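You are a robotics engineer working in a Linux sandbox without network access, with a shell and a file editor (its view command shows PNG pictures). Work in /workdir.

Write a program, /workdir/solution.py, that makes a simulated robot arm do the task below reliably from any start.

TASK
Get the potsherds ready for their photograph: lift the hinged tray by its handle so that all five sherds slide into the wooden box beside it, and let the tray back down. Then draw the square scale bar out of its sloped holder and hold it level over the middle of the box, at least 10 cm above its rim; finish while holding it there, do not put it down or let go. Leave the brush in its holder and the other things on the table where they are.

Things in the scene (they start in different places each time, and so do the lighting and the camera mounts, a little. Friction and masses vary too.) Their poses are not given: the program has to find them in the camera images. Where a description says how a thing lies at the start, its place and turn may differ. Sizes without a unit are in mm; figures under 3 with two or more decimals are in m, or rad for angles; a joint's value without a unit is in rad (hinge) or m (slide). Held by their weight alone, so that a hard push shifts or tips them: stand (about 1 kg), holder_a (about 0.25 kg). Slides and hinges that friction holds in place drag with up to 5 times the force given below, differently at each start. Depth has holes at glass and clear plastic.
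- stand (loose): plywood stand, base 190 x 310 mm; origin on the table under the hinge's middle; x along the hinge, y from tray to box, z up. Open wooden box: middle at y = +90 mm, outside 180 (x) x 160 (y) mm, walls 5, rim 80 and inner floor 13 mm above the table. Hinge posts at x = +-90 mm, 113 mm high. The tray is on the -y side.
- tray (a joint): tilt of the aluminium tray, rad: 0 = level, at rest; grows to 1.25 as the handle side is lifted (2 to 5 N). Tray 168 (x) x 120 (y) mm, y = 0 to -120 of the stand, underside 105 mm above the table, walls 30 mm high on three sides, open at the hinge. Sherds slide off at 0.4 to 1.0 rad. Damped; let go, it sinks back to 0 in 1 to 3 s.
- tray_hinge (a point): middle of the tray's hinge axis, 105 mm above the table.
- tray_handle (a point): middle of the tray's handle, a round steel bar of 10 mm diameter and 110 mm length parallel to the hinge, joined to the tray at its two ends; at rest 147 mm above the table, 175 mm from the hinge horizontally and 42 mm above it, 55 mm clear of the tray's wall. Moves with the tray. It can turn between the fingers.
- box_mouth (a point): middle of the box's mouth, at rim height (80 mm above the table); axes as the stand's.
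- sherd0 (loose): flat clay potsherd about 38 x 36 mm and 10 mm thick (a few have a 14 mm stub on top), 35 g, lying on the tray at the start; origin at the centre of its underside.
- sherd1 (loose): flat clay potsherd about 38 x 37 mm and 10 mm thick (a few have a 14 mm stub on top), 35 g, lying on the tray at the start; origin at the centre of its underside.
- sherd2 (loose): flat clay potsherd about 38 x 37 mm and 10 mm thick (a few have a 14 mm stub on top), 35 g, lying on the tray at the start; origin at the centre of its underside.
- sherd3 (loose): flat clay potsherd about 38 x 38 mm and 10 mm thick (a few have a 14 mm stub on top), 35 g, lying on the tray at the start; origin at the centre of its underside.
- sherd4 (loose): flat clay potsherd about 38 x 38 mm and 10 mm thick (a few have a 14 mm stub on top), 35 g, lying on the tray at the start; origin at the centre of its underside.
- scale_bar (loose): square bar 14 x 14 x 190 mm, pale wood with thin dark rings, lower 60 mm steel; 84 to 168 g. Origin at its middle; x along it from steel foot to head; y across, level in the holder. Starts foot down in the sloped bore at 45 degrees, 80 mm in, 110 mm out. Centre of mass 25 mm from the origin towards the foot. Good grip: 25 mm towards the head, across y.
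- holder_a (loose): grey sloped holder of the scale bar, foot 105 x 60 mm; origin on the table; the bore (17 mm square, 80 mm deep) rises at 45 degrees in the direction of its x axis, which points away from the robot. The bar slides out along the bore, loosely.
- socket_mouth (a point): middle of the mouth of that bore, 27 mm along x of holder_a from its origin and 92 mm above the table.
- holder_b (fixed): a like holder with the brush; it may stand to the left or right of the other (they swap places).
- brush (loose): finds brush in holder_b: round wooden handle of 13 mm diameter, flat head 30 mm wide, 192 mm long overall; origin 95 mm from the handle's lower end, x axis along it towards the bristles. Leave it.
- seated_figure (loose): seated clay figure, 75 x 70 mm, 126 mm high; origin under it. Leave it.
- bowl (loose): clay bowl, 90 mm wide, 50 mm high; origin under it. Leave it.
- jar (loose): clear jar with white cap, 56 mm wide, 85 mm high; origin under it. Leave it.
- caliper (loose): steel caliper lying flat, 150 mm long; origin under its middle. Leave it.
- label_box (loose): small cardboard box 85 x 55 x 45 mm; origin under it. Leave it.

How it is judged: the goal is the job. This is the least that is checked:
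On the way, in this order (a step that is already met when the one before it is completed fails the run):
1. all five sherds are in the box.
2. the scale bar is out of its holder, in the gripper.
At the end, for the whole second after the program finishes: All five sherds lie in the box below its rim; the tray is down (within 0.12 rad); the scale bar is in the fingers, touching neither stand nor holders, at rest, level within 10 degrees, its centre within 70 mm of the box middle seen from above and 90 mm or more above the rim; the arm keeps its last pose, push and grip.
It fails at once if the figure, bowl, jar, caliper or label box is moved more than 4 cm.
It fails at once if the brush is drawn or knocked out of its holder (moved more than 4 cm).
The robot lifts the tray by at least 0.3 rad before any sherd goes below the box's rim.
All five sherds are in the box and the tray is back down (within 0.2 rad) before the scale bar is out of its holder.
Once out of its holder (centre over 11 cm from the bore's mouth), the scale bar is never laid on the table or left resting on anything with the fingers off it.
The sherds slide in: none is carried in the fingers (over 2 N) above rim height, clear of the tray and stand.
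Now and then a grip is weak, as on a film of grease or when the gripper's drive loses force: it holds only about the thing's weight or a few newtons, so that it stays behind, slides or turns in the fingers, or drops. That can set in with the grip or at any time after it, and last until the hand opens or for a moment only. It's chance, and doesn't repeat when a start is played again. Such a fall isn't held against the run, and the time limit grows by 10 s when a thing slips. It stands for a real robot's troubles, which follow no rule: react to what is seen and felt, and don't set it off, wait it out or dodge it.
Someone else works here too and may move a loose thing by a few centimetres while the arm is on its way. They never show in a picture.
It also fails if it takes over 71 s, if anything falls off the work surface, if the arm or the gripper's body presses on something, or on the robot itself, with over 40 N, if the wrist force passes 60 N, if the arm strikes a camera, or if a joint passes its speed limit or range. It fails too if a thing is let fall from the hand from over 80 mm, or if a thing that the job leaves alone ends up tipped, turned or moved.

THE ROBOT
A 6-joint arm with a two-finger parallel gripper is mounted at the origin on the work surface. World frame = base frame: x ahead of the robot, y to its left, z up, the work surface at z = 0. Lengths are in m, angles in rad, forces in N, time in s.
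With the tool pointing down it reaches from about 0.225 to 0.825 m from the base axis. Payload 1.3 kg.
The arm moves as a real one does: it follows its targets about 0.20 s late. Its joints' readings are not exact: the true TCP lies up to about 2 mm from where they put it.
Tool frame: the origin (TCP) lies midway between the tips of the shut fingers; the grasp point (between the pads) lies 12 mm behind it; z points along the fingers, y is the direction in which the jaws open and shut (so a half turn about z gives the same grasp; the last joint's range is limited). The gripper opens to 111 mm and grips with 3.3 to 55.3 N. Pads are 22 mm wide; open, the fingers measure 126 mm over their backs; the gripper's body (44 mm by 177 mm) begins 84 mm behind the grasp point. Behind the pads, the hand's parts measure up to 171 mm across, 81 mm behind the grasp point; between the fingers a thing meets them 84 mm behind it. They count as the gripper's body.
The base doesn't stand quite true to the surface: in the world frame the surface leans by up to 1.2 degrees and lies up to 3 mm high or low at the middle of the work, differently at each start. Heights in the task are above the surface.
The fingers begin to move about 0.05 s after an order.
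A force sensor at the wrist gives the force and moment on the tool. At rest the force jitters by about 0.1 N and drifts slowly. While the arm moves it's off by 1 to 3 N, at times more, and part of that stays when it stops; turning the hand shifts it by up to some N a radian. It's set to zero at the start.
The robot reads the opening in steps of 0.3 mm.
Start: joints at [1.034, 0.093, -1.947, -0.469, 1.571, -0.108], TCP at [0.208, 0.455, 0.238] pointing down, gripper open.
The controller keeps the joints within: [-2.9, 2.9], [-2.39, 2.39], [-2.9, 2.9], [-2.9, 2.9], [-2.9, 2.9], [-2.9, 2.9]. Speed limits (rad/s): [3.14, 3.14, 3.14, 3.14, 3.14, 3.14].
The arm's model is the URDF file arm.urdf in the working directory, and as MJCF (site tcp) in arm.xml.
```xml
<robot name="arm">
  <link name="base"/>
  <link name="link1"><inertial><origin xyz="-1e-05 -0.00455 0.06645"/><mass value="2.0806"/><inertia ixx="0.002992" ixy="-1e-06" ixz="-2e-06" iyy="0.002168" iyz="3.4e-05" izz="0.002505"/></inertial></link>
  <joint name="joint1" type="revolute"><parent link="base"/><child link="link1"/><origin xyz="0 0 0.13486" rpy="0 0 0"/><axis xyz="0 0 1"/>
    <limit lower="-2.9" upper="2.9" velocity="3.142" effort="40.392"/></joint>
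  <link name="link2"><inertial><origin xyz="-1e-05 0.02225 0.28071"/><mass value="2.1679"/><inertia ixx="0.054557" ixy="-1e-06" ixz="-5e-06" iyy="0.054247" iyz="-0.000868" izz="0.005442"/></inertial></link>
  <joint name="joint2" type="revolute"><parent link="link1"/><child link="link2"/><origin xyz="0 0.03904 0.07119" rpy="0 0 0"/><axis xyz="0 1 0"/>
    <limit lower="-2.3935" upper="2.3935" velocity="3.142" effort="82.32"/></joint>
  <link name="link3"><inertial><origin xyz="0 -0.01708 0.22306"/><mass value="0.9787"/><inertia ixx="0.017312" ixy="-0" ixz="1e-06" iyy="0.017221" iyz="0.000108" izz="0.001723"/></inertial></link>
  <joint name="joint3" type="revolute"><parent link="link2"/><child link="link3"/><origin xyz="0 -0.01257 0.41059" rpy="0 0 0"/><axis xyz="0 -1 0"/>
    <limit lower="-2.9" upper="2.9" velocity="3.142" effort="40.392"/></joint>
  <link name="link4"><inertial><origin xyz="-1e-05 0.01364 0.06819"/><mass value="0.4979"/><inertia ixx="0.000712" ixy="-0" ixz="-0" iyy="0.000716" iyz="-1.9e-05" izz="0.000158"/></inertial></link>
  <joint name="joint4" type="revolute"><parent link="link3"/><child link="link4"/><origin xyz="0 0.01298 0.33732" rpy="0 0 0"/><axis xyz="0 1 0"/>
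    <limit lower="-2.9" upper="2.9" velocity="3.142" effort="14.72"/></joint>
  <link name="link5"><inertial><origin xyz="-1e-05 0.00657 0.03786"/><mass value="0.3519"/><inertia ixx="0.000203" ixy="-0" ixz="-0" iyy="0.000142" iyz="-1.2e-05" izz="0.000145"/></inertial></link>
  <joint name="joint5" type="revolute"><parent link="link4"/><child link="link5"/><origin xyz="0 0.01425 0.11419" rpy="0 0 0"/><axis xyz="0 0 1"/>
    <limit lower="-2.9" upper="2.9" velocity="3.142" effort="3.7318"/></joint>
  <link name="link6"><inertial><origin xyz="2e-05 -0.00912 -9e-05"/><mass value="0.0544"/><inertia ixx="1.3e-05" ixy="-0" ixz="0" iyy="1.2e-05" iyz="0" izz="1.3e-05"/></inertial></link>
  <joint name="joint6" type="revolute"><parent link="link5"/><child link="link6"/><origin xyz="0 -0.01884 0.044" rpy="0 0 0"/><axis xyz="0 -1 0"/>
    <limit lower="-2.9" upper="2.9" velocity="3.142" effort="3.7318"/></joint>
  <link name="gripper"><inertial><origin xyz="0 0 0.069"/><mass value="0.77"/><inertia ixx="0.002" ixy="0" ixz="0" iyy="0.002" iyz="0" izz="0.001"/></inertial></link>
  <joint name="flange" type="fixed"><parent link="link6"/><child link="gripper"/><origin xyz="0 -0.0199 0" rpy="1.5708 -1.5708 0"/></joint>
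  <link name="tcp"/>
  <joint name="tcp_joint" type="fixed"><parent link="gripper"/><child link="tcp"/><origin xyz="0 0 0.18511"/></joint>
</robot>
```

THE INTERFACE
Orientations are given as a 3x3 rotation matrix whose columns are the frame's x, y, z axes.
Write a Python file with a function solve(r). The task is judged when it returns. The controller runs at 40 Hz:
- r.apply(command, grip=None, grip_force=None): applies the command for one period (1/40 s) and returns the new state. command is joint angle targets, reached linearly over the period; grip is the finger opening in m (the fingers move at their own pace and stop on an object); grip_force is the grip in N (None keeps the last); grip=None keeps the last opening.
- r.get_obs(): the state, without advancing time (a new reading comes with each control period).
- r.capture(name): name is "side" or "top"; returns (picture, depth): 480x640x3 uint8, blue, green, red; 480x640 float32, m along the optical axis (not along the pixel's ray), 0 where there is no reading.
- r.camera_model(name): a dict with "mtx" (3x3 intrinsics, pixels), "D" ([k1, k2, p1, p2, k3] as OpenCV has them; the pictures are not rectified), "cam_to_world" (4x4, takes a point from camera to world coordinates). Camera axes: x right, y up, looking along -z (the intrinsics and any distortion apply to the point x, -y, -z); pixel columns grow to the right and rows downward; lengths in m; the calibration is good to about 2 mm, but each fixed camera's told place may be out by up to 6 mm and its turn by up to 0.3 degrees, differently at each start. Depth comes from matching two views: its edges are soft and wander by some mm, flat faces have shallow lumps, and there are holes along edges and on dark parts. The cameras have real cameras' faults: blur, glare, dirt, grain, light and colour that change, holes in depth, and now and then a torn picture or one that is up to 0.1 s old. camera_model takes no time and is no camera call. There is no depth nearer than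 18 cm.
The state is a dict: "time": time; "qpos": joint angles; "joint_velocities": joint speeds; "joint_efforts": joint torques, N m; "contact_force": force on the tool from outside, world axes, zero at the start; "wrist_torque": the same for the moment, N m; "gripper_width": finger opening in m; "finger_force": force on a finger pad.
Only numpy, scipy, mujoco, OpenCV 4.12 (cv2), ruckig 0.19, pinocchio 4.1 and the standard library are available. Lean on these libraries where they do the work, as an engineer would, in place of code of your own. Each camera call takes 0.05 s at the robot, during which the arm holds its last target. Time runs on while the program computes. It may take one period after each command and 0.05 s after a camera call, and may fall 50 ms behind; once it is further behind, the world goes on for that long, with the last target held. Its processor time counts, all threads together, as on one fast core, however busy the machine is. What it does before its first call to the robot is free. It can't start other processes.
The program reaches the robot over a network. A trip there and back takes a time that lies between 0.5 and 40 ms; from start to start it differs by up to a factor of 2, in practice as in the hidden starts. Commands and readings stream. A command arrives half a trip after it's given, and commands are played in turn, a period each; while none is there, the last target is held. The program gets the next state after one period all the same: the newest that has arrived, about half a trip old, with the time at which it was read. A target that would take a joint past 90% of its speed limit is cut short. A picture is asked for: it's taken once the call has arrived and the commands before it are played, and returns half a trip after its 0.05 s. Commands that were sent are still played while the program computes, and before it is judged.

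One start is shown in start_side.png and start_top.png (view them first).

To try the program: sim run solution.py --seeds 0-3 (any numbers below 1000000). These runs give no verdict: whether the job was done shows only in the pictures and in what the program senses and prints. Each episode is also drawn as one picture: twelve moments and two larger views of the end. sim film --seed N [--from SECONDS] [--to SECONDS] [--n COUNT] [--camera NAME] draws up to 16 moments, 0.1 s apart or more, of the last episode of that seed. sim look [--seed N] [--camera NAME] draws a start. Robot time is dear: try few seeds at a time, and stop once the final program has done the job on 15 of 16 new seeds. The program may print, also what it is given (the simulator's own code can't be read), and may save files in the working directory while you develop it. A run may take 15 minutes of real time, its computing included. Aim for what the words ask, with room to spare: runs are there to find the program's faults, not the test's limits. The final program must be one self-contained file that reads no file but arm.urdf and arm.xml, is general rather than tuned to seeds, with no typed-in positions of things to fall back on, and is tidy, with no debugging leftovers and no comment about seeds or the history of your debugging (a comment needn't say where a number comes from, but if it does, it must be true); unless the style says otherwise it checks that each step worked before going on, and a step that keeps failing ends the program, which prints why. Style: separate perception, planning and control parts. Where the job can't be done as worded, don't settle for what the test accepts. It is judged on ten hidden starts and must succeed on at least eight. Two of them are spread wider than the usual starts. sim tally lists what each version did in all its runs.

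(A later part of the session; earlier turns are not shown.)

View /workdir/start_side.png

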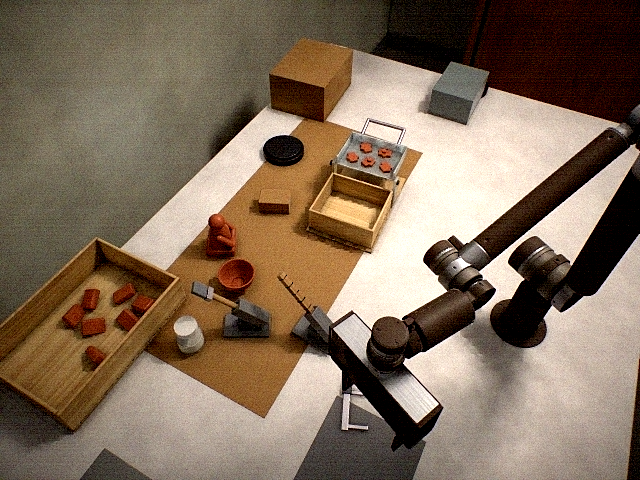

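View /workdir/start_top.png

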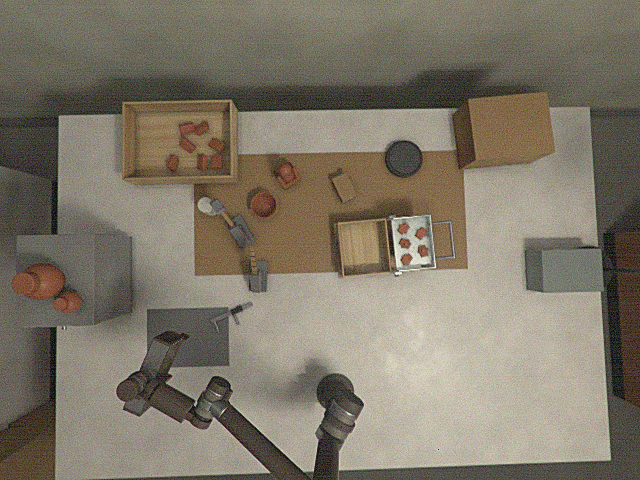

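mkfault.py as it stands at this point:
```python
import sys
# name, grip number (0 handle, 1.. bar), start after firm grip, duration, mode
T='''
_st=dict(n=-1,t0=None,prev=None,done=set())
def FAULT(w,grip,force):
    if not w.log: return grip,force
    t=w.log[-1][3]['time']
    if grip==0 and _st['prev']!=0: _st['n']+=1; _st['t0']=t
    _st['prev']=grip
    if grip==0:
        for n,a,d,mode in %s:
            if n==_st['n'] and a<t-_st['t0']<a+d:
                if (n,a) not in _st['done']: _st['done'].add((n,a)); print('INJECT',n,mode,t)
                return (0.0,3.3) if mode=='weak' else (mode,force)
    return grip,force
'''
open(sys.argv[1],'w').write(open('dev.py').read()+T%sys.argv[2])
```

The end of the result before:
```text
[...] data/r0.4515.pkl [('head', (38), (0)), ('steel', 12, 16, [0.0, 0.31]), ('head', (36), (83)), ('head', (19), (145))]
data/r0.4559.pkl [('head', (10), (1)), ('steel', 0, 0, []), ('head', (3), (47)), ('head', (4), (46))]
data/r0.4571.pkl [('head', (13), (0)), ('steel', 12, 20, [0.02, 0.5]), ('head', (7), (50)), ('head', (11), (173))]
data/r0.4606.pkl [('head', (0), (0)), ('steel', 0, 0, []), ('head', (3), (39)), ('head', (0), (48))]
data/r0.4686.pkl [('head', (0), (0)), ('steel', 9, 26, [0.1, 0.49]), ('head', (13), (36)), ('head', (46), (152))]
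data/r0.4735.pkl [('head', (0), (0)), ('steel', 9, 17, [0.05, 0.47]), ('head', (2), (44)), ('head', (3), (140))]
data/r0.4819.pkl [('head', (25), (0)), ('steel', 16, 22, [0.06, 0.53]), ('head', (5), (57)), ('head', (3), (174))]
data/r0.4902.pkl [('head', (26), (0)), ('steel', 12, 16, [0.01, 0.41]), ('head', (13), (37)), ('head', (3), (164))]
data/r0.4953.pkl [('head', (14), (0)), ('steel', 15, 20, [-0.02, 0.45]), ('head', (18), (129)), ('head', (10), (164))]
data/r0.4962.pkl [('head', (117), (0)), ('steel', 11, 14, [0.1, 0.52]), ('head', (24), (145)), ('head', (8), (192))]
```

```bash
cd /workdir; rm data/e*.pkl; python mkfault.py fa.py "[(1,4.6,1.2,0.06)]"; sim run fa.py --seeds 18-20 > out.txt; grep -v "look \|misfit\|'rim', 0\|\. ((\|red'\|'tray" out.txt
```

```bash
cd /workdir; cat solution.py; awk 'length>110' solution.py
```

```text
seed 18: ran (48.15 s, 3.65 s of it while the program computed)
  peaks (forces smoothed over 0.04 s; joint_speed as a share of its limit): {'wrist_N': 9.02, 'joint_speed': 0.48}
  printed:
     18.5 s  the sherds are in the box and the tray is down
          . ('head', (108), (0))
          . ('steel', 12, 18, [0.01, 0.42])
    INJECT 1 0.06 28.6
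     30.5 s  the scale bar is not held
          . ('line', 1231, ([ 667.1,  -66.5,   14.6,  829.5, -137.5,   14.7]))
          . ('bar', (433), (0), ([-32.4,  -0.2,   1.7,  29.9, -23.8]))
          . ('pick', ([718.6, -89.3,  11.3]), ([ 90.6, -42.2,  -3. ]), ([ 718.6,  -89.3,   17.1,    0. , -435.6]))
          . ('bar', (805), (0), ([-1.5,  3.1, -3.7, -2.8,  2.3]))
          . ('final', ([ 25.6,  15.1, 214.9]), (1.0), ([30.4, -2.3,  5.7]), ([-100. ,   -0.2,    1.4]))
          . ('bar', (858), (0), ([-2.5,  1.5, -2.8,  5.1, -4.3]))
          . ('final', ([ -0.3,   0.5, 219.8]), (1.1), ([30.6, -0. ,  6.1]), ([-100. ,    0.1,    1.3]))
     46.8 s  holding the scale bar level over the box
    tag 0.4406
seed 19: ran (45.77 s, 3.3 s of it while the program computed)
  peaks (forces smoothed over 0.04 s; joint_speed as a share of its limit): {'wrist_N': 8.19, 'joint_speed': 0.47}
  printed:
     18.5 s  the sherds are in the box and the tray is down
          . ('head', (125), (0))
          . ('steel', 14, 17, [0.09, 0.5])
    INJECT 1 0.06 28.775
     30.7 s  the scale bar is not held
          . ('line', 1558, ([636.4,  -2.5, 103.6, 541.8, 132.4,  25.9]))
          . ('bar', (649), (0), ([-2.5, -0.1,  7. ,  5.3,  2.8]))
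          . ('pick', ([588.8,  65.6,  67.1]), ([-52. ,  73.7, -43.2]), ([ 588.8,   65.6,   67.1,    0. , -956.2]))
          . ('bar', (890), (0), ([-1.9,  2.2, -4.7,  4.7, -3. ]))
          . ('final', ([  6.2,   0.5, 218.8]), (0.3), ([3.9, 0.1, 6.2]), ([-90.5,  -2.3,  42.4]))
     44.5 s  holding the scale bar level over the box
    tag 0.4603
seed 20: ran (46.72 s, 3.27 s of it while the program computed)
  peaks (forces smoothed over 0.04 s; joint_speed as a share of its limit): {'wrist_N': 7.13, 'joint_speed': 0.47}
  printed:
     18.2 s  the sherds are in the box and the tray is down
          . ('head', (8), (0))
          . ('steel', 15, 20, [-0.14, 0.33])
    INJECT 1 0.06 29.0
     31.1 s  the scale bar is not held
          . ('line', 1440, ([661.7,   1.2,  99.8, 612.3, 152.7,   9.1]))
          . ('bar', (727), (0), ([ -7.8,   0.2,   3.1,  42.3, -16.7]))
          . ('pick', ([638.5,  71.9,  56.1]), ([-24.7,  81. , -53.1]), ([  638.5,    71.9,    56.1,     0. , -1275.3]))
          . ('bar', (773), (0), ([ -6.4,  -2.6,  -3.5, -45.9,  42.8]))
          . ('final', ([ -2. ,  -4.5, 220. ]), (2.7), ([-4.8,  0.8,  5.6]), ([ 86.2,   4.6, -50.5]))
     45.4 s  holding the scale bar level over the box
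    tag 0.4583
seed 18 drawn, picture: /workdir/pics/film_33_18.png
seed 19 drawn, picture: /workdir/pics/film_33_19.png
seed 20 drawn, picture: /workdir/pics/film_33_20.png
3 run
```

```text
"""Tip the sherds into the box, then hold the scale bar level over it.

Perception   depth pictures -> table, camera corrections, poses of stand, holder and bar
Planning     poses of things -> poses of the hand
Control      poses of the hand -> joint targets, with force and grip guards
Job          the order of the steps, their checks and their retries

Lengths are in m, angles in rad, forces in N.
"""
from functools import cached_property

import cv2
import mujoco
import numpy as np
import ruckig
from scipy.spatial.transform import Rotation

cv2.setNumThreads(1)

UP = np.array([0.0, 0.0, 1.0])

# Stand, in its own frame.
HINGE = np.array([0.0, 0.0, 0.105])
HANDLE_FROM_HINGE = np.array([0.0, -0.175, 0.042])
HANDLE_DIAMETER = 0.010
BOX_MOUTH = np.array([0.0, 0.090, 0.080])
SHERD_AREA = 0.001

# Holder, in its own frame, and scale bar.
BORE_MOUTH = np.array([0.027, 0.0, 0.092])
BORE_AXIS = np.array([1.0, 0.0, 1.0]) / np.sqrt(2)
BORE_DEPTH = 0.080
BAR_LENGTH = 0.190
BAR_WIDTH = 0.014

GRASP_DEPTH = 0.012  # from the fingertips back to the grasp point
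TALLEST = 0.19       # nothing in the work area but the arm rises above this


class Failure(Exception):
    """A step cannot be completed, so the job ends."""


def transform(position=(0, 0, 0), rotation=np.eye(3)):
    matrix = np.eye(4)
    matrix[:3, :3], matrix[:3, 3] = rotation, position
    return matrix


def to_world(frame, points):
    return np.asarray(points) @ frame[:3, :3].T + frame[:3, 3]


def to_local(frame, points):
    return (np.asarray(points) - frame[:3, 3]) @ frame[:3, :3]


def turn(axis, angle):
    return Rotation.from_euler(axis, angle).as_matrix()


def unit(vector):
    return np.asarray(vector) / np.linalg.norm(vector)


def frame_along(x, z, position):
    """The frame with the z axis `z` and its x axis nearest to `x`."""
    z = unit(z)
    y = unit(np.cross(z, x))
    return transform(position, np.c_[np.cross(y, z), y, z])


def heading(vector):
    return np.arctan2(vector[1], vector[0])


class Kinematics:
    """Hand poses are (x, y, z, roll, yaw), with x, y, z the grasp point.

    The forearm's last link is kept horizontal. At roll 0 the hand points down, its x axis
    at `yaw`; at roll pi/2 it points sideways.
    """

    def __init__(self):
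        self.model = mujoco.MjModel.from_xml_path("arm.xml")
        self.data = mujoco.MjData(self.model)
        self.site = self.model.site("tcp").id

    def frame(self, q):
        """The tool frame, moved back to the grasp point."""
        self.data.qpos[:] = q
        mujoco.mj_kinematics(self.model, self.data)
        rotation = self.data.site_xmat[self.site].reshape(3, 3)
        return transform(self.data.site_xpos[self.site] - GRASP_DEPTH * rotation[:, 2], rotation)

    def pose(self, q):
        return np.r_[self.frame(q)[:3, 3], np.pi / 2 - q[4], q[0] - q[5]]

    def joints(self, pose, guess):
        q = np.array(guess, float)
        jacobian = np.zeros((6, 6))
        jacobian[3:] = [[0, 0, 0, 0, -1, 0], [1, 0, 0, 0, 0, -1], [0, 1, -1, 1, 0, 0]]
        for _ in range(40):
            now = self.pose(q)
            error = np.r_[pose - now, np.pi / 2 - (q[1] - q[2] + q[3])]
            if np.abs(error).max() < 1e-5:
                if np.all(np.abs(q) < self.model.jnt_range[:, 1] - 0.05):
                    return q
                break
            mujoco.mj_comPos(self.model, self.data)
            mujoco.mj_jac(self.model, self.data, jacobian[:3], None, now[:3],
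                          self.model.site_bodyid[self.site])
            step = np.linalg.solve(jacobian, error)
            q += step / max(1.0, np.abs(step).max() / 0.3)
        raise Failure(f"the hand cannot reach {np.round(pose, 3)}")


# ======================================================================================
# Perception
# ======================================================================================

COLOUR_GRID = 0.003  # spacing of colour samples, about a pixel of the top camera


class Shape:
    """A rigid thing made of MuJoCo geoms, for casting rays at."""

    def __init__(self, *geoms):
        self.model = mujoco.MjModel.from_xml_string(
            f"<mujoco><worldbody>{''.join(geoms)}</worldbody></mujoco>")
        self.data = mujoco.MjData(self.model)
        mujoco.mj_forward(self.model, self.data)
        signs = np.array(np.meshgrid(*[(-1, 1)] * 3)).reshape(3, -1).T
        self.corners = np.vstack([
            position + (signs * bounds[3:]) @ rotation.reshape(3, 3).T for position, rotation, bounds
            in zip(self.data.geom_xpos, self.data.geom_xmat, self.model.geom_aabb)])

    def cast(self, frame, origin, rays):
        """Distance to the shape in lengths of each ray; infinite for a miss."""
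        count = len(rays)
        distance = np.empty(count)
        mujoco.mj_multiRay(self.model, self.data, to_local(frame, origin),
                           (rays @ frame[:3, :3]).ravel(), None, 1, -1,
                           np.empty(count, np.int32), distance, None, count, 1e3)
        return np.where(distance < 0, np.inf, distance)

    def relief(self, spacing):
        """Points on the upper surface, on a grid seen from above."""
        low, high = self.corners.min(axis=0), self.corners.max(axis=0)
        x, y = np.meshgrid(*[np.arange(low[i] + spacing / 2, high[i], spacing) for i in (0, 1)])
        eye = 50 * UP
        rays = np.c_[x.ravel(), y.ravel(), np.zeros(x.size)] - eye
        distance = self.cast(np.eye(4), eye, rays)
        hit = np.isfinite(distance)
        return eye + rays[hit] * distance[hit, None]


def _numbers(values):
    return " ".join(f"{value:.5f}" for value in np.ravel(values))


def block(centre, size, slope=0):
    return (f'<geom type="box" pos="{_numbers(centre)}" size="{_numbers(np.array(size) / 2)}" '
            f'euler="0 {-slope} 0"/>')


def rod(start, end, diameter):
    return f'<geom type="cylinder" fromto="{_numbers([start, end])}" size="{diameter / 2}"/>'


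def along_bore(distance):
    return BORE_MOUTH + distance * BORE_AXIS


BORE = transform(BORE_MOUTH, turn("y", -np.pi / 4))  # in the holder's frame, x along the bore
_HOLDER = (block((0.005, 0, 0.006), (0.105, 0.060, 0.012)),
           block((0.005, 0, 0.026), (0.040, 0.030, 0.028)),
           block(along_bore(-0.043), (0.086, 0.031, 0.031), slope=45))
EMPTY_HOLDER = Shape(*_HOLDER)
HOLDER_WITH_BAR = Shape(*_HOLDER, block(along_bore(0.015), (BAR_LENGTH, BAR_WIDTH, BAR_WIDTH), slope=45))
BAR_OUTSIDE_BORE = Shape(block(along_bore(0.060), (0.100, BAR_WIDTH, BAR_WIDTH), slope=45))
BAR_HEAD = Shape(block(along_bore(0.095), (0.025, BAR_WIDTH, BAR_WIDTH), slope=45))
HOLDER_WITH_BRUSH = Shape(*_HOLDER, rod(along_bore(0), along_bore(0.065), 0.013),
                          block(along_bore(0.086), (0.052, 0.030, 0.010), slope=45))
STAND = Shape(
    block((0, 0.020, 0.004), (0.190, 0.310, 0.008)),
    block((0, 0.090, 0.0065), (0.180, 0.160, 0.013)),
    *[block((0, y, 0.040), (0.180, 0.005, 0.080)) for y in (0.0125, 0.1675)],
    *[block((x, 0.090, 0.040), (0.005, 0.160, 0.080)) for x in (-0.0875, 0.0875)],
    *[block((x, 0, 0.0565), (0.008, 0.016, 0.113)) for x in (-0.090, 0.090)],
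    block((0, -0.060, 0.107), (0.168, 0.120, 0.004)),
    block((0, -0.1185, 0.120), (0.168, 0.003, 0.030)),
    *[block((x, -0.060, 0.120), (0.003, 0.120, 0.030)) for x in (-0.0825, 0.0825)],
    *[rod((x, -0.120, 0.130), (x, -0.175, 0.147), 0.008) for x in (-0.055, 0.055)],
    rod((-0.055, -0.175, 0.147), (0.055, -0.175, 0.147), HANDLE_DIAMETER))
BAR = Shape(block((0, 0, 0), (BAR_LENGTH, BAR_WIDTH, BAR_WIDTH)))
HAND_BODY = Shape(block((0, 0, -0.128), (0.042, 0.177, 0.088)),
                  rod((0, 0, -0.172), (0, 0, -0.200), 0.040))


class Camera:
    """Geometry of a fixed camera, with the corrections found for it."""

    def __init__(self, name, model):
        self.name = name
        self.matrix, self.distortion = model["mtx"], model["D"]
        self.frame = np.array(model["cam_to_world"]) @ np.diag([1.0, -1.0, -1.0, 1.0])
        pixels = np.mgrid[:480, :640][::-1].reshape(2, -1).T.astype(np.float32)
        ideal = cv2.undistortPoints(pixels[:, None], self.matrix, self.distortion)
        self.rays = np.dstack([ideal.reshape(480, 640, 2), np.ones((480, 640))]) @ self.frame[:3, :3].T
        self.shift = np.zeros(3)  # true place minus told place
        self.normal = UP          # of the table as this camera sees it
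        self.above_table = self.frame[2, 3]

    @property
    def origin(self):
        return self.frame[:3, 3] + self.shift

    def pixels(self, points):
        local = (np.asarray(points) - self.origin) @ self.frame[:3, :3]
        return cv2.projectPoints(local, np.zeros(3), np.zeros(3), self.matrix, self.distortion)[0][:, 0]

    def on_table(self, x, y, yaw):
        """The frame of a thing that stands on the table as this camera sees it."""
        z = (self.normal @ (self.origin - (x, y, 0)) - self.above_table) / self.normal[2]
        return frame_along((np.cos(yaw), np.sin(yaw), 0), self.normal, (x, y, z))

    def find_table(self, depth):
        points = (self.origin + self.rays * depth[..., None])[::4, ::4].reshape(-1, 3)
        x, y, z = points.T
        points = points[(np.abs(z) < 0.04) & (x > 0.1) & (x < 0.85) & (np.abs(y) < 0.6)]
        if len(points) < 200:
            raise Failure(f"the {self.name} camera does not see the table")
        terms = np.c_[points[:, :2], np.ones(len(points))]
        near = np.ones(len(points), bool)
        for tolerance in (0.02, 0.01, 0.005, 0.004, 0.004):
            plane = np.linalg.lstsq(terms[near], points[near, 2], rcond=None)[0]
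            near = np.abs(terms @ plane - points[:, 2]) < tolerance
        self.normal = np.r_[-plane[:2], 1] / np.hypot(1, np.hypot(*plane[:2]))
        self.above_table = self.normal @ (self.origin - plane[2] * UP)
        self.descent = -(self.rays @ self.normal)  # loss of height per unit of depth


class View:
    """The median of a few pictures from one camera."""

    def __init__(self, camera, shots):
        self.camera = camera
        self.pictures = [picture for picture, _ in shots]
        depths = np.sort(np.nan_to_num([depth for _, depth in shots]), axis=0)
        last = len(shots) - 1
        first = np.minimum((depths <= 0).sum(axis=0), last)[None]
        self.depth = (np.take_along_axis(depths, (first + last) // 2, 0)[0]
                      + np.take_along_axis(depths, (first + last + 1) // 2, 0)[0]) / 2
        self.valid = self.depth > 0

    def points(self, mask):
        return self.camera.origin + self.camera.rays[mask] * self.depth[mask, None]

    def heights(self):
        return self.camera.above_table - self.camera.descent * self.depth

    def solid(self):
        """Pixels that are not smeared across an edge."""
        return self.valid & (np.hypot(*np.gradient(self.depth)) < 0.016)

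    def beside_arm(self):
        """Pixels with a reading that neither show the arm nor border on it."""
        arm = self.valid & (self.heights() > TALLEST)
        return self.valid & (cv2.dilate(arm.astype(np.uint8), np.ones((7, 7))) == 0)


class Comparison:
    """Measured depth against the depth a shape would give, in one view, near one pose."""

    BLUR = 1.1      # px, softness of the measured depth
    NOISE = 0.003   # on flat faces
    WANDER = 0.7    # px, of edges
    MARGIN = 8      # px around the shape that take part

    def __init__(self, view, shape, frame, usable, outline=None):
        self.camera, self.shape = view.camera, shape
        outline = outline or shape
        pixels = self.camera.pixels(to_world(frame, outline.corners))
        left, top = np.clip(pixels.min(axis=0) - self.MARGIN, 0, (630, 470)).astype(int)
        right, bottom = np.clip(pixels.max(axis=0) + self.MARGIN, 10, (640, 480)).astype(int)
        window = np.s_[top:bottom, left:right]
        rays = self.camera.rays[window]
        hit = np.isfinite(outline.cast(frame, self.camera.origin, rays.reshape(-1, 3)))
        hit = hit.reshape(rays.shape[:2])
        self.near = cv2.dilate(hit.astype(np.uint8), np.ones((2 * self.MARGIN + 1,) * 2)) > 0
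        self.rays = rays[self.near]
        self.background = self.camera.above_table / self.camera.descent[window]
        self.measured = view.depth[window]
        self.used = self.near & usable[window]
        self.on_shape = hit[self.used]
        self.weigh(frame, self.WANDER)

    def render(self, frame):
        depth = self.background.copy()
        depth[self.near] = np.minimum(depth[self.near], self.shape.cast(frame, self.camera.origin, self.rays))
        return cv2.GaussianBlur(depth, (0, 0), self.BLUR)

    def weigh(self, frame, wander):
        slope = np.hypot(*np.gradient(self.render(frame)))
        slope = cv2.dilate(slope, np.ones((2 * round(wander) + 1,) * 2))
        self.spread = (self.NOISE + wander * slope)[self.used]

    def residuals(self, frame):
        """Positive where the measured surface lies behind the shape's."""
        return (self.measured - self.render(frame))[self.used] / self.spread

    def tally(self, frame):
        """How many of the shape's pixels agree, and how many look right through it."""
        error = self.residuals(frame)[self.on_shape]
        return np.array([np.sum(np.abs(error) < 2), np.sum(error > 2)])


def align(comparisons, frames_at, steps, wanders=(2.0, 0.7)):
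    """The offsets, in `steps`, for which `frames_at(offsets)` matches the views best."""
    def residuals(x):
        frames = frames_at(x * steps)
        return np.concatenate([c.residuals(frame) for c, frame in zip(comparisons, frames)])

    def jacobian(x):
        return np.transpose([(residuals(x + e) - residuals(x - e)) / 2 for e in np.eye(len(x))])

    # The cameras' placement errors outweigh their noise, so each view gets a like say.
    say = np.concatenate([np.full(len(c.on_shape), max(c.on_shape.sum(), 500) ** -0.5) for c in comparisons])
    x = np.zeros(len(steps))
    for wander in wanders:
        for comparison, frame in zip(comparisons, frames_at(x * steps)):
            comparison.weigh(frame, wander)
        slopes = jacobian(x)
        for _ in range(6):
            error = residuals(x)
            weight = say / np.sqrt(1 + error ** 2)
            step = np.linalg.lstsq(slopes * weight[:, None], -error * weight, rcond=None)[0]
            x += np.clip(step, -3, 3)
            if np.abs(step).max() < 0.05:
                break
    return x * steps


class HeightMap:
    """Heights above the table on a grid, for coarse searches."""

    CELL = 0.005
    CORNER = np.array([0.0, -0.8])
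    SIZE = (200, 320)

    def __init__(self, views):
        self.height = np.full(self.SIZE, -1.0, np.float32)
        for view in views:
            mask = view.solid() & view.beside_arm()
            np.maximum.at(self.height, self.cells(view.points(mask)[:, :2]), view.heights()[mask])
        self.height[self.height < -0.05] = np.nan

    def cells(self, xy):
        index = np.rint((xy - self.CORNER) / self.CELL).astype(int)
< truncated lines 361-737 >
...ion should need."""


class Slipped(Exception):
    """The fingers no longer hold what they should."""


class Pace:
    """Speed and acceleration limits of a motion, and the force at which it gives up."""

    def __init__(self, speed, acceleration, turn_rate, force_limit, straight=True):
        self.velocity = [speed] * 3 + [turn_rate] * 2
        self.acceleration = [acceleration] * 3 + [2.5 * turn_rate] * 2
        self.force_limit = force_limit
        self.synchronization = ruckig.Synchronization.Phase if straight else ruckig.Synchronization.No


TRAVEL = Pace(0.50, 1.2, 1.4, 20.0)
STEADY = Pace(0.30, 0.8, 1.3, 15.0)
CARRY = Pace(0.30, 0.8, 1.3, 15.0, straight=False)
DRAW = Pace(0.12, 0.5, 0.5, 10.0)
APPROACH = Pace(0.07, 0.4, 0.5, 6.0)


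class Arm:
    def __init__(self, robot, kinematics):
        self.robot, self.kinematics = robot, kinematics
        self.state = robot.get_obs()
        self.opening, self.grip_force = None, None
        self.held_width = None
        self.generator = ruckig.Ruckig(5, PERIOD)
        self.stop_here()

    def stop_here(self):
        """Take the measured pose as the target."""
        self.q = np.array(self.state["qpos"])
        self.pose = self.kinematics.pose(self.q)
        self.velocity = self.acceleration = np.zeros(5)

    @property
    def force(self):
        return np.array(self.state["contact_force"])

    @property
    def grip_is_firm(self):
        return self.state["finger_force"] > 0.5 * self.grip_force

    def send(self, pose):
        self.q = self.kinematics.joints(pose, self.q)
        self.pose = np.array(pose)
        self.state = self.robot.apply(self.q, grip=self.opening, grip_force=self.grip_force)
        if self.held_width and self.state["gripper_width"] < 0.6 * self.held_width:
            self.held_width = None
            raise Slipped

    def guard(self, extra_force, limit):
        if np.linalg.norm(extra_force) > limit:
            self.stop_here()
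            raise Blocked

    def move(self, goal, pace, blend=0.0):
        """Go to `goal`; with `blend`, return that far before it, so that the next move flows on."""
        plan, step = ruckig.InputParameter(5), ruckig.OutputParameter(5)
        plan.current_position, plan.target_position = self.pose, goal
        plan.current_velocity, plan.current_acceleration = self.velocity, self.acceleration
        plan.max_velocity, plan.max_acceleration = pace.velocity, pace.acceleration
        plan.max_jerk = [8 * limit for limit in pace.acceleration]
        plan.synchronization = pace.synchronization
        self.generator.reset()
        force_before = self.force
        while True:
            working = self.generator.update(plan, step) == ruckig.Result.Working
            step.pass_to_input(plan)
            self.velocity, self.acceleration = step.new_velocity, step.new_acceleration
            self.send(np.array(step.new_position))
            self.guard(self.force - force_before, pace.force_limit)
            if not working or np.linalg.norm(goal[:3] - self.pose[:3]) < blend:
                return

    def brake(self):
        self.move(self.pose + 0.15 * np.array(self.velocity), TRAVEL)

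    def wait(self, seconds):
        for _ in range(round(seconds / PERIOD)):
            self.send(self.pose)

    def settle(self):
        """Wait until the arm has caught up with its target."""
        self.wait(0.2)
        for _ in range(20):
            lag = np.linalg.norm(self.kinematics.pose(self.state["qpos"])[:3] - self.pose[:3])
            if lag < 0.0015 and np.abs(self.state["joint_velocities"]).max() < 0.02:
                return
            self.send(self.pose)

    def open(self, wait=0.4):
        self.held_width, self.opening = None, OPENING
        self.wait(wait)

    def grip(self, width, force):
        """Close gently, then firmly, on a thing of a known width."""
        self.opening, self.grip_force = 0.0, 8.0
        self.wait(0.45)
        self.grip_force = force
        self.wait(0.25)
        if not 0.7 * width < self.state["gripper_width"] < 1.5 * width or not self.grip_is_firm:
            raise Slipped
        self.held_width = width

    def tilt_tray(self, stand, start, end, seconds, unloaded):
        """Take the handle along its circle, yielding to force across that path."""
        steps = round(seconds / PERIOD)
        rest = shifted(self.pose, -handle_travel(stand, start)[0])
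        for i in range(1, steps + 1):
            tilt = start + (end - start) * (1 - np.cos(np.pi * i / steps)) / 2
            travel, direction = handle_travel(stand, tilt)
            load = self.force - unloaded
            across = load - (load @ direction) * direction
            excess = max(0.0, 1 - 2.5 / max(np.linalg.norm(across), 1e-6)) * across
            rest = shifted(rest, np.clip(0.002 * excess, -0.015, 0.015) * PERIOD)
            self.send(shifted(rest, travel))
            self.guard(load, 20.0)


# ======================================================================================
# Job
# ======================================================================================

ATTEMPTS = 4
POUR_TILTS = (1.14, 1.20)  # first try, further tries; the hinge stops at 1.25
HANDLE_GRIP = 15.0
BAR_GRIP = 55.0


class Job:
    def __init__(self, robot):
        self.kinematics = Kinematics()
        self.arm = Arm(robot, self.kinematics)
        self.eyes = Eyes(robot, self.kinematics)
        self.lookout = self.arm.pose.copy()  # the start pose leaves the work area in view
        self.frames = {}
        self.before_bar = None

    @property
    def stand(self):
        return self.frames["stand"]

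    @property
    def holder(self):
        return self.frames["holder"]

    def report(self, text):
        print(f"{self.arm.state['time']:5.1f} s  {text}")

    def run(self):
        self.survey("stand")
        self.pour_sherds()
        if not self.update("holder", self.before_bar.find_holder()):
            self.survey("holder")
        self.show_bar()

    def look(self):
        self.arm.settle()
        return self.eyes.look()

    def travel(self, goal):
        """Up, across and down to `goal`."""
        arm = self.arm
        if np.linalg.norm(goal[:2] - arm.pose[:2]) > 0.06:
            if arm.pose[2] < TRAVEL_HEIGHT - 0.03:
                arm.move(at_height(arm.pose, TRAVEL_HEIGHT), TRAVEL, blend=0.03)
            arm.move(at_height(goal, max(goal[2], TRAVEL_HEIGHT)), TRAVEL, blend=0.03)
        arm.move(goal, STEADY)

    def back_off(self):
        """Let go and rise clear."""
        self.arm.held_width = None
        self.arm.brake()
        self.arm.open()
        self.arm.move(at_height(self.arm.pose, min(self.arm.pose[2] + HOVER, 0.34)), DRAW)

    def survey(self, thing):
        """Search the whole table for the stand or the bar's holder, with the arm out of the way."""
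        self.travel(self.lookout)
        for _ in range(ATTEMPTS):
            look = self.look()
            if self.update(thing, look.find_stand() if thing == "stand" else look.find_holder()):
                return
        raise Failure(f"cannot find the {thing}")

    def update(self, thing, frame):
        """Keep a thing's new frame if it was seen, and say whether it was."""
        if frame is not None:
            self.frames[thing] = frame
        return frame is not None

    def reach(self, thing, follow, plan_grasp):
        """Put the open jaws round the stand's handle or the bar, following it if it is moved."""
        self.arm.opening = OPENING
        for _ in range(2 * ATTEMPTS):
            hover = shifted(plan_grasp(self.frames[thing]), HOVER * UP)
            self.travel(hover)
            seen = follow(self.look(), self.frames[thing])
            if seen is None:
                self.report(f"lost sight of the {thing}")
                self.survey(thing)
                continue
            self.frames[thing], grasp = seen, plan_grasp(seen)
            if np.linalg.norm(grasp[:2] - hover[:2]) < 0.012 and abs(grasp[4] - hover[4]) < 0.15:
                self.arm.move(shifted(grasp, (HOVER - 0.015) * UP), DRAW, blend=0.008)
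                self.arm.move(grasp, APPROACH)
                seen = follow(self.look(), self.frames[thing])
                if seen is None or np.linalg.norm(plan_grasp(seen)[:2] - grasp[:2]) < 0.007:
                    return
                self.frames[thing] = seen
                self.arm.move(hover, DRAW)
            self.report(f"the {thing} has been moved")
        raise Failure(f"cannot get the jaws into place at the {thing}")

    def pour_sherds(self):
        pours = 0
        for _ in range(ATTEMPTS):
            try:
                self.tip_tray(POUR_TILTS[min(pours, 1)])
                pours += 1
            except Slipped:
                self.report("the handle is not held")
            except Blocked:
                self.report("the hand met resistance at the tray")
            self.back_off()
            look = self.wait_for_tray()
            if look.sherds_on_tray(self.stand) > 0.3:
                problem = "sherds are still on the tray"
            elif look.sherd_above_rim(self.stand):
                problem = "a sherd is caught on the rim of the box"
            elif look.sherds_in_box(self.stand) < 2:
                raise Failure("the tray is empty, but the sherds are not seen in the box")
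            else:
                self.before_bar = look
                self.report("the sherds are in the box and the tray is down")
                return
            self.report(problem)
        raise Failure(problem)

    def tip_tray(self, tilt):
        self.reach("stand", Look.follow_stand, handle_grasp)
        unloaded = self.arm.force
        self.arm.grip(HANDLE_DIAMETER, HANDLE_GRIP)
        self.arm.tilt_tray(self.stand, 0.0, tilt, 3.5, unloaded)
        self.arm.tilt_tray(self.stand, tilt, tilt, 0.8, unloaded)
        self.arm.tilt_tray(self.stand, tilt, 0.03, 3.6, unloaded)
        self.arm.wait(0.2)

    def wait_for_tray(self):
        """A look in which the tray is down, with the hand drawn back from it."""
        beside = shifted(handle_grasp(self.stand), HOVER * UP - 0.04 * self.stand[:3, 1])
        self.arm.move(at_height(beside, self.arm.pose[2]), STEADY)
        for attempt in range(2 * ATTEMPTS):
            if attempt == ATTEMPTS:
                self.travel(self.lookout)
            look = self.look()
            if (self.update("stand", look.follow_stand(self.stand))
                    and look.tray_in_view(self.stand) and look.tray_is_down(self.stand)):
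                return look
        raise Failure("the tray is not seen to come down")

    def show_bar(self):
        take = self.draw_bar
        for _ in range(ATTEMPTS + 1):
            try:
                self.hold_over_box(take())
                self.report("holding the scale bar level over the box")
                return
            except Slipped:
                self.report("the scale bar is not held")
            except Blocked:
                if self.arm.held_width:
                    raise Failure("the way is blocked with the scale bar in hand") from None
                self.report("the hand met resistance at the scale bar")
            take = self.recover()
        raise Failure("cannot keep hold of the scale bar")

    def recover(self):
        """Open the hand, and return the way to take the bar from where it is now."""
        self.back_off()
        if abs(self.arm.pose[3]) < 0.1 and self.bar_is_in_holder():
            return self.draw_bar
        self.travel(self.lookout)
        return self.draw_bar if self.bar_is_in_holder() else self.pick_up_bar

    def bar_is_in_holder(self):
        look = self.look()
        return self.update("holder", look.follow_holder(self.holder)) and look.bar_is_in(self.holder)

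    def in_hand(self, frame):
        return np.linalg.inv(self.kinematics.frame(self.arm.q)) @ frame

    def draw_bar(self):
        """Draw the bar along the bore. Returns its frame in the hand's."""
        arm = self.arm
        self.reach("holder", Look.follow_holder, bar_grasp)
        grasp = arm.pose
        bar = self.in_hand(self.holder @ BORE @ transform((BAR_LENGTH / 2 - BORE_DEPTH, 0, 0)))
        arm.grip(BAR_WIDTH, BAR_GRIP)
        arm.move(bar_drawn(grasp, self.holder, DRAW_TO_CHECK), DRAW)
        stayed_behind = self.look().bar_stayed_behind(self.holder, DRAW_TO_CHECK)
        arm.wait(PERIOD)
        if stayed_behind or not arm.grip_is_firm:
            raise Slipped
        arm.move(bar_drawn(grasp, self.holder, DRAW_CLEAR), DRAW, blend=0.008)
        return bar

    def pick_up_bar(self):
        """Pick up a fallen bar. Returns its frame in the hand's."""
        for _ in range(ATTEMPTS):
            look = self.look()
            self.update("stand", look.follow_stand(self.stand))
            self.update("holder", look.follow(EMPTY_HOLDER, self.holder))
            bar = look.fallen_bar(self.before_bar, self.stand, self.holder)
            if bar is not None:
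                break
        else:
            raise Failure("cannot find the fallen scale bar")
        grasp = fallen_bar_grasp(bar, look)
        self.travel(at_height(grasp, max(grasp[2] + HOVER, TALLEST)))
        self.arm.move(shifted(grasp, 0.04 * UP), DRAW, blend=0.015)
        self.arm.move(grasp, APPROACH)
        self.arm.settle()
        self.arm.grip(BAR_WIDTH, BAR_GRIP)
        return self.in_hand(bar)

    def hold_over_box(self, bar):
        """Carry the bar over the box and correct until it is seen to be in place."""
        arm = self.arm
        arm.move(lifted(arm.pose), STEADY, blend=0.04)
        for _ in range(ATTEMPTS + 1):
            arm.move(display_pose(self.stand, bar, self.kinematics, arm.q), CARRY)
            look = self.look()
            self.update("stand", look.follow_stand(self.stand))
            seen = look.bar_in_hand()
            arm.wait(0.1)
            if seen is None:
                if arm.state["finger_force"] < 0.2:
                    raise Slipped
                continue
            bar = self.in_hand(seen)
            miss = to_local(self.stand, seen[:3, 3]) - BOX_MOUTH
            slope = np.arcsin(abs(seen[:3, 0] @ self.stand[:3, 2]))
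            if np.hypot(*miss[:2]) < 0.015 and miss[2] > 0.11 and slope < LEVEL_WITHIN:
                return
        raise Failure("cannot see the scale bar lie level over the box")


def solve(r):
    job = Job(r)
    try:
        job.run()
    except (Failure, Blocked) as reason:
        job.report(f"stopped: {str(reason) or 'the arm met resistance in free space'}")
            misfit = np.abs(self.height[self.cells(origins[:, None] + relief[:, :2] @ rotation.T)] - relief[:, 2])
        agree, through = sum(Comparison(view, BAR_HEAD, frame, view.valid).tally(frame) for view in self.views)
        at_fingers = (x < 0.016) & (y < OPENING / 2 + 0.012 + 0.2 * np.maximum(z, 0)) & (z > 0.005 - GRASP_DEPTH)
```

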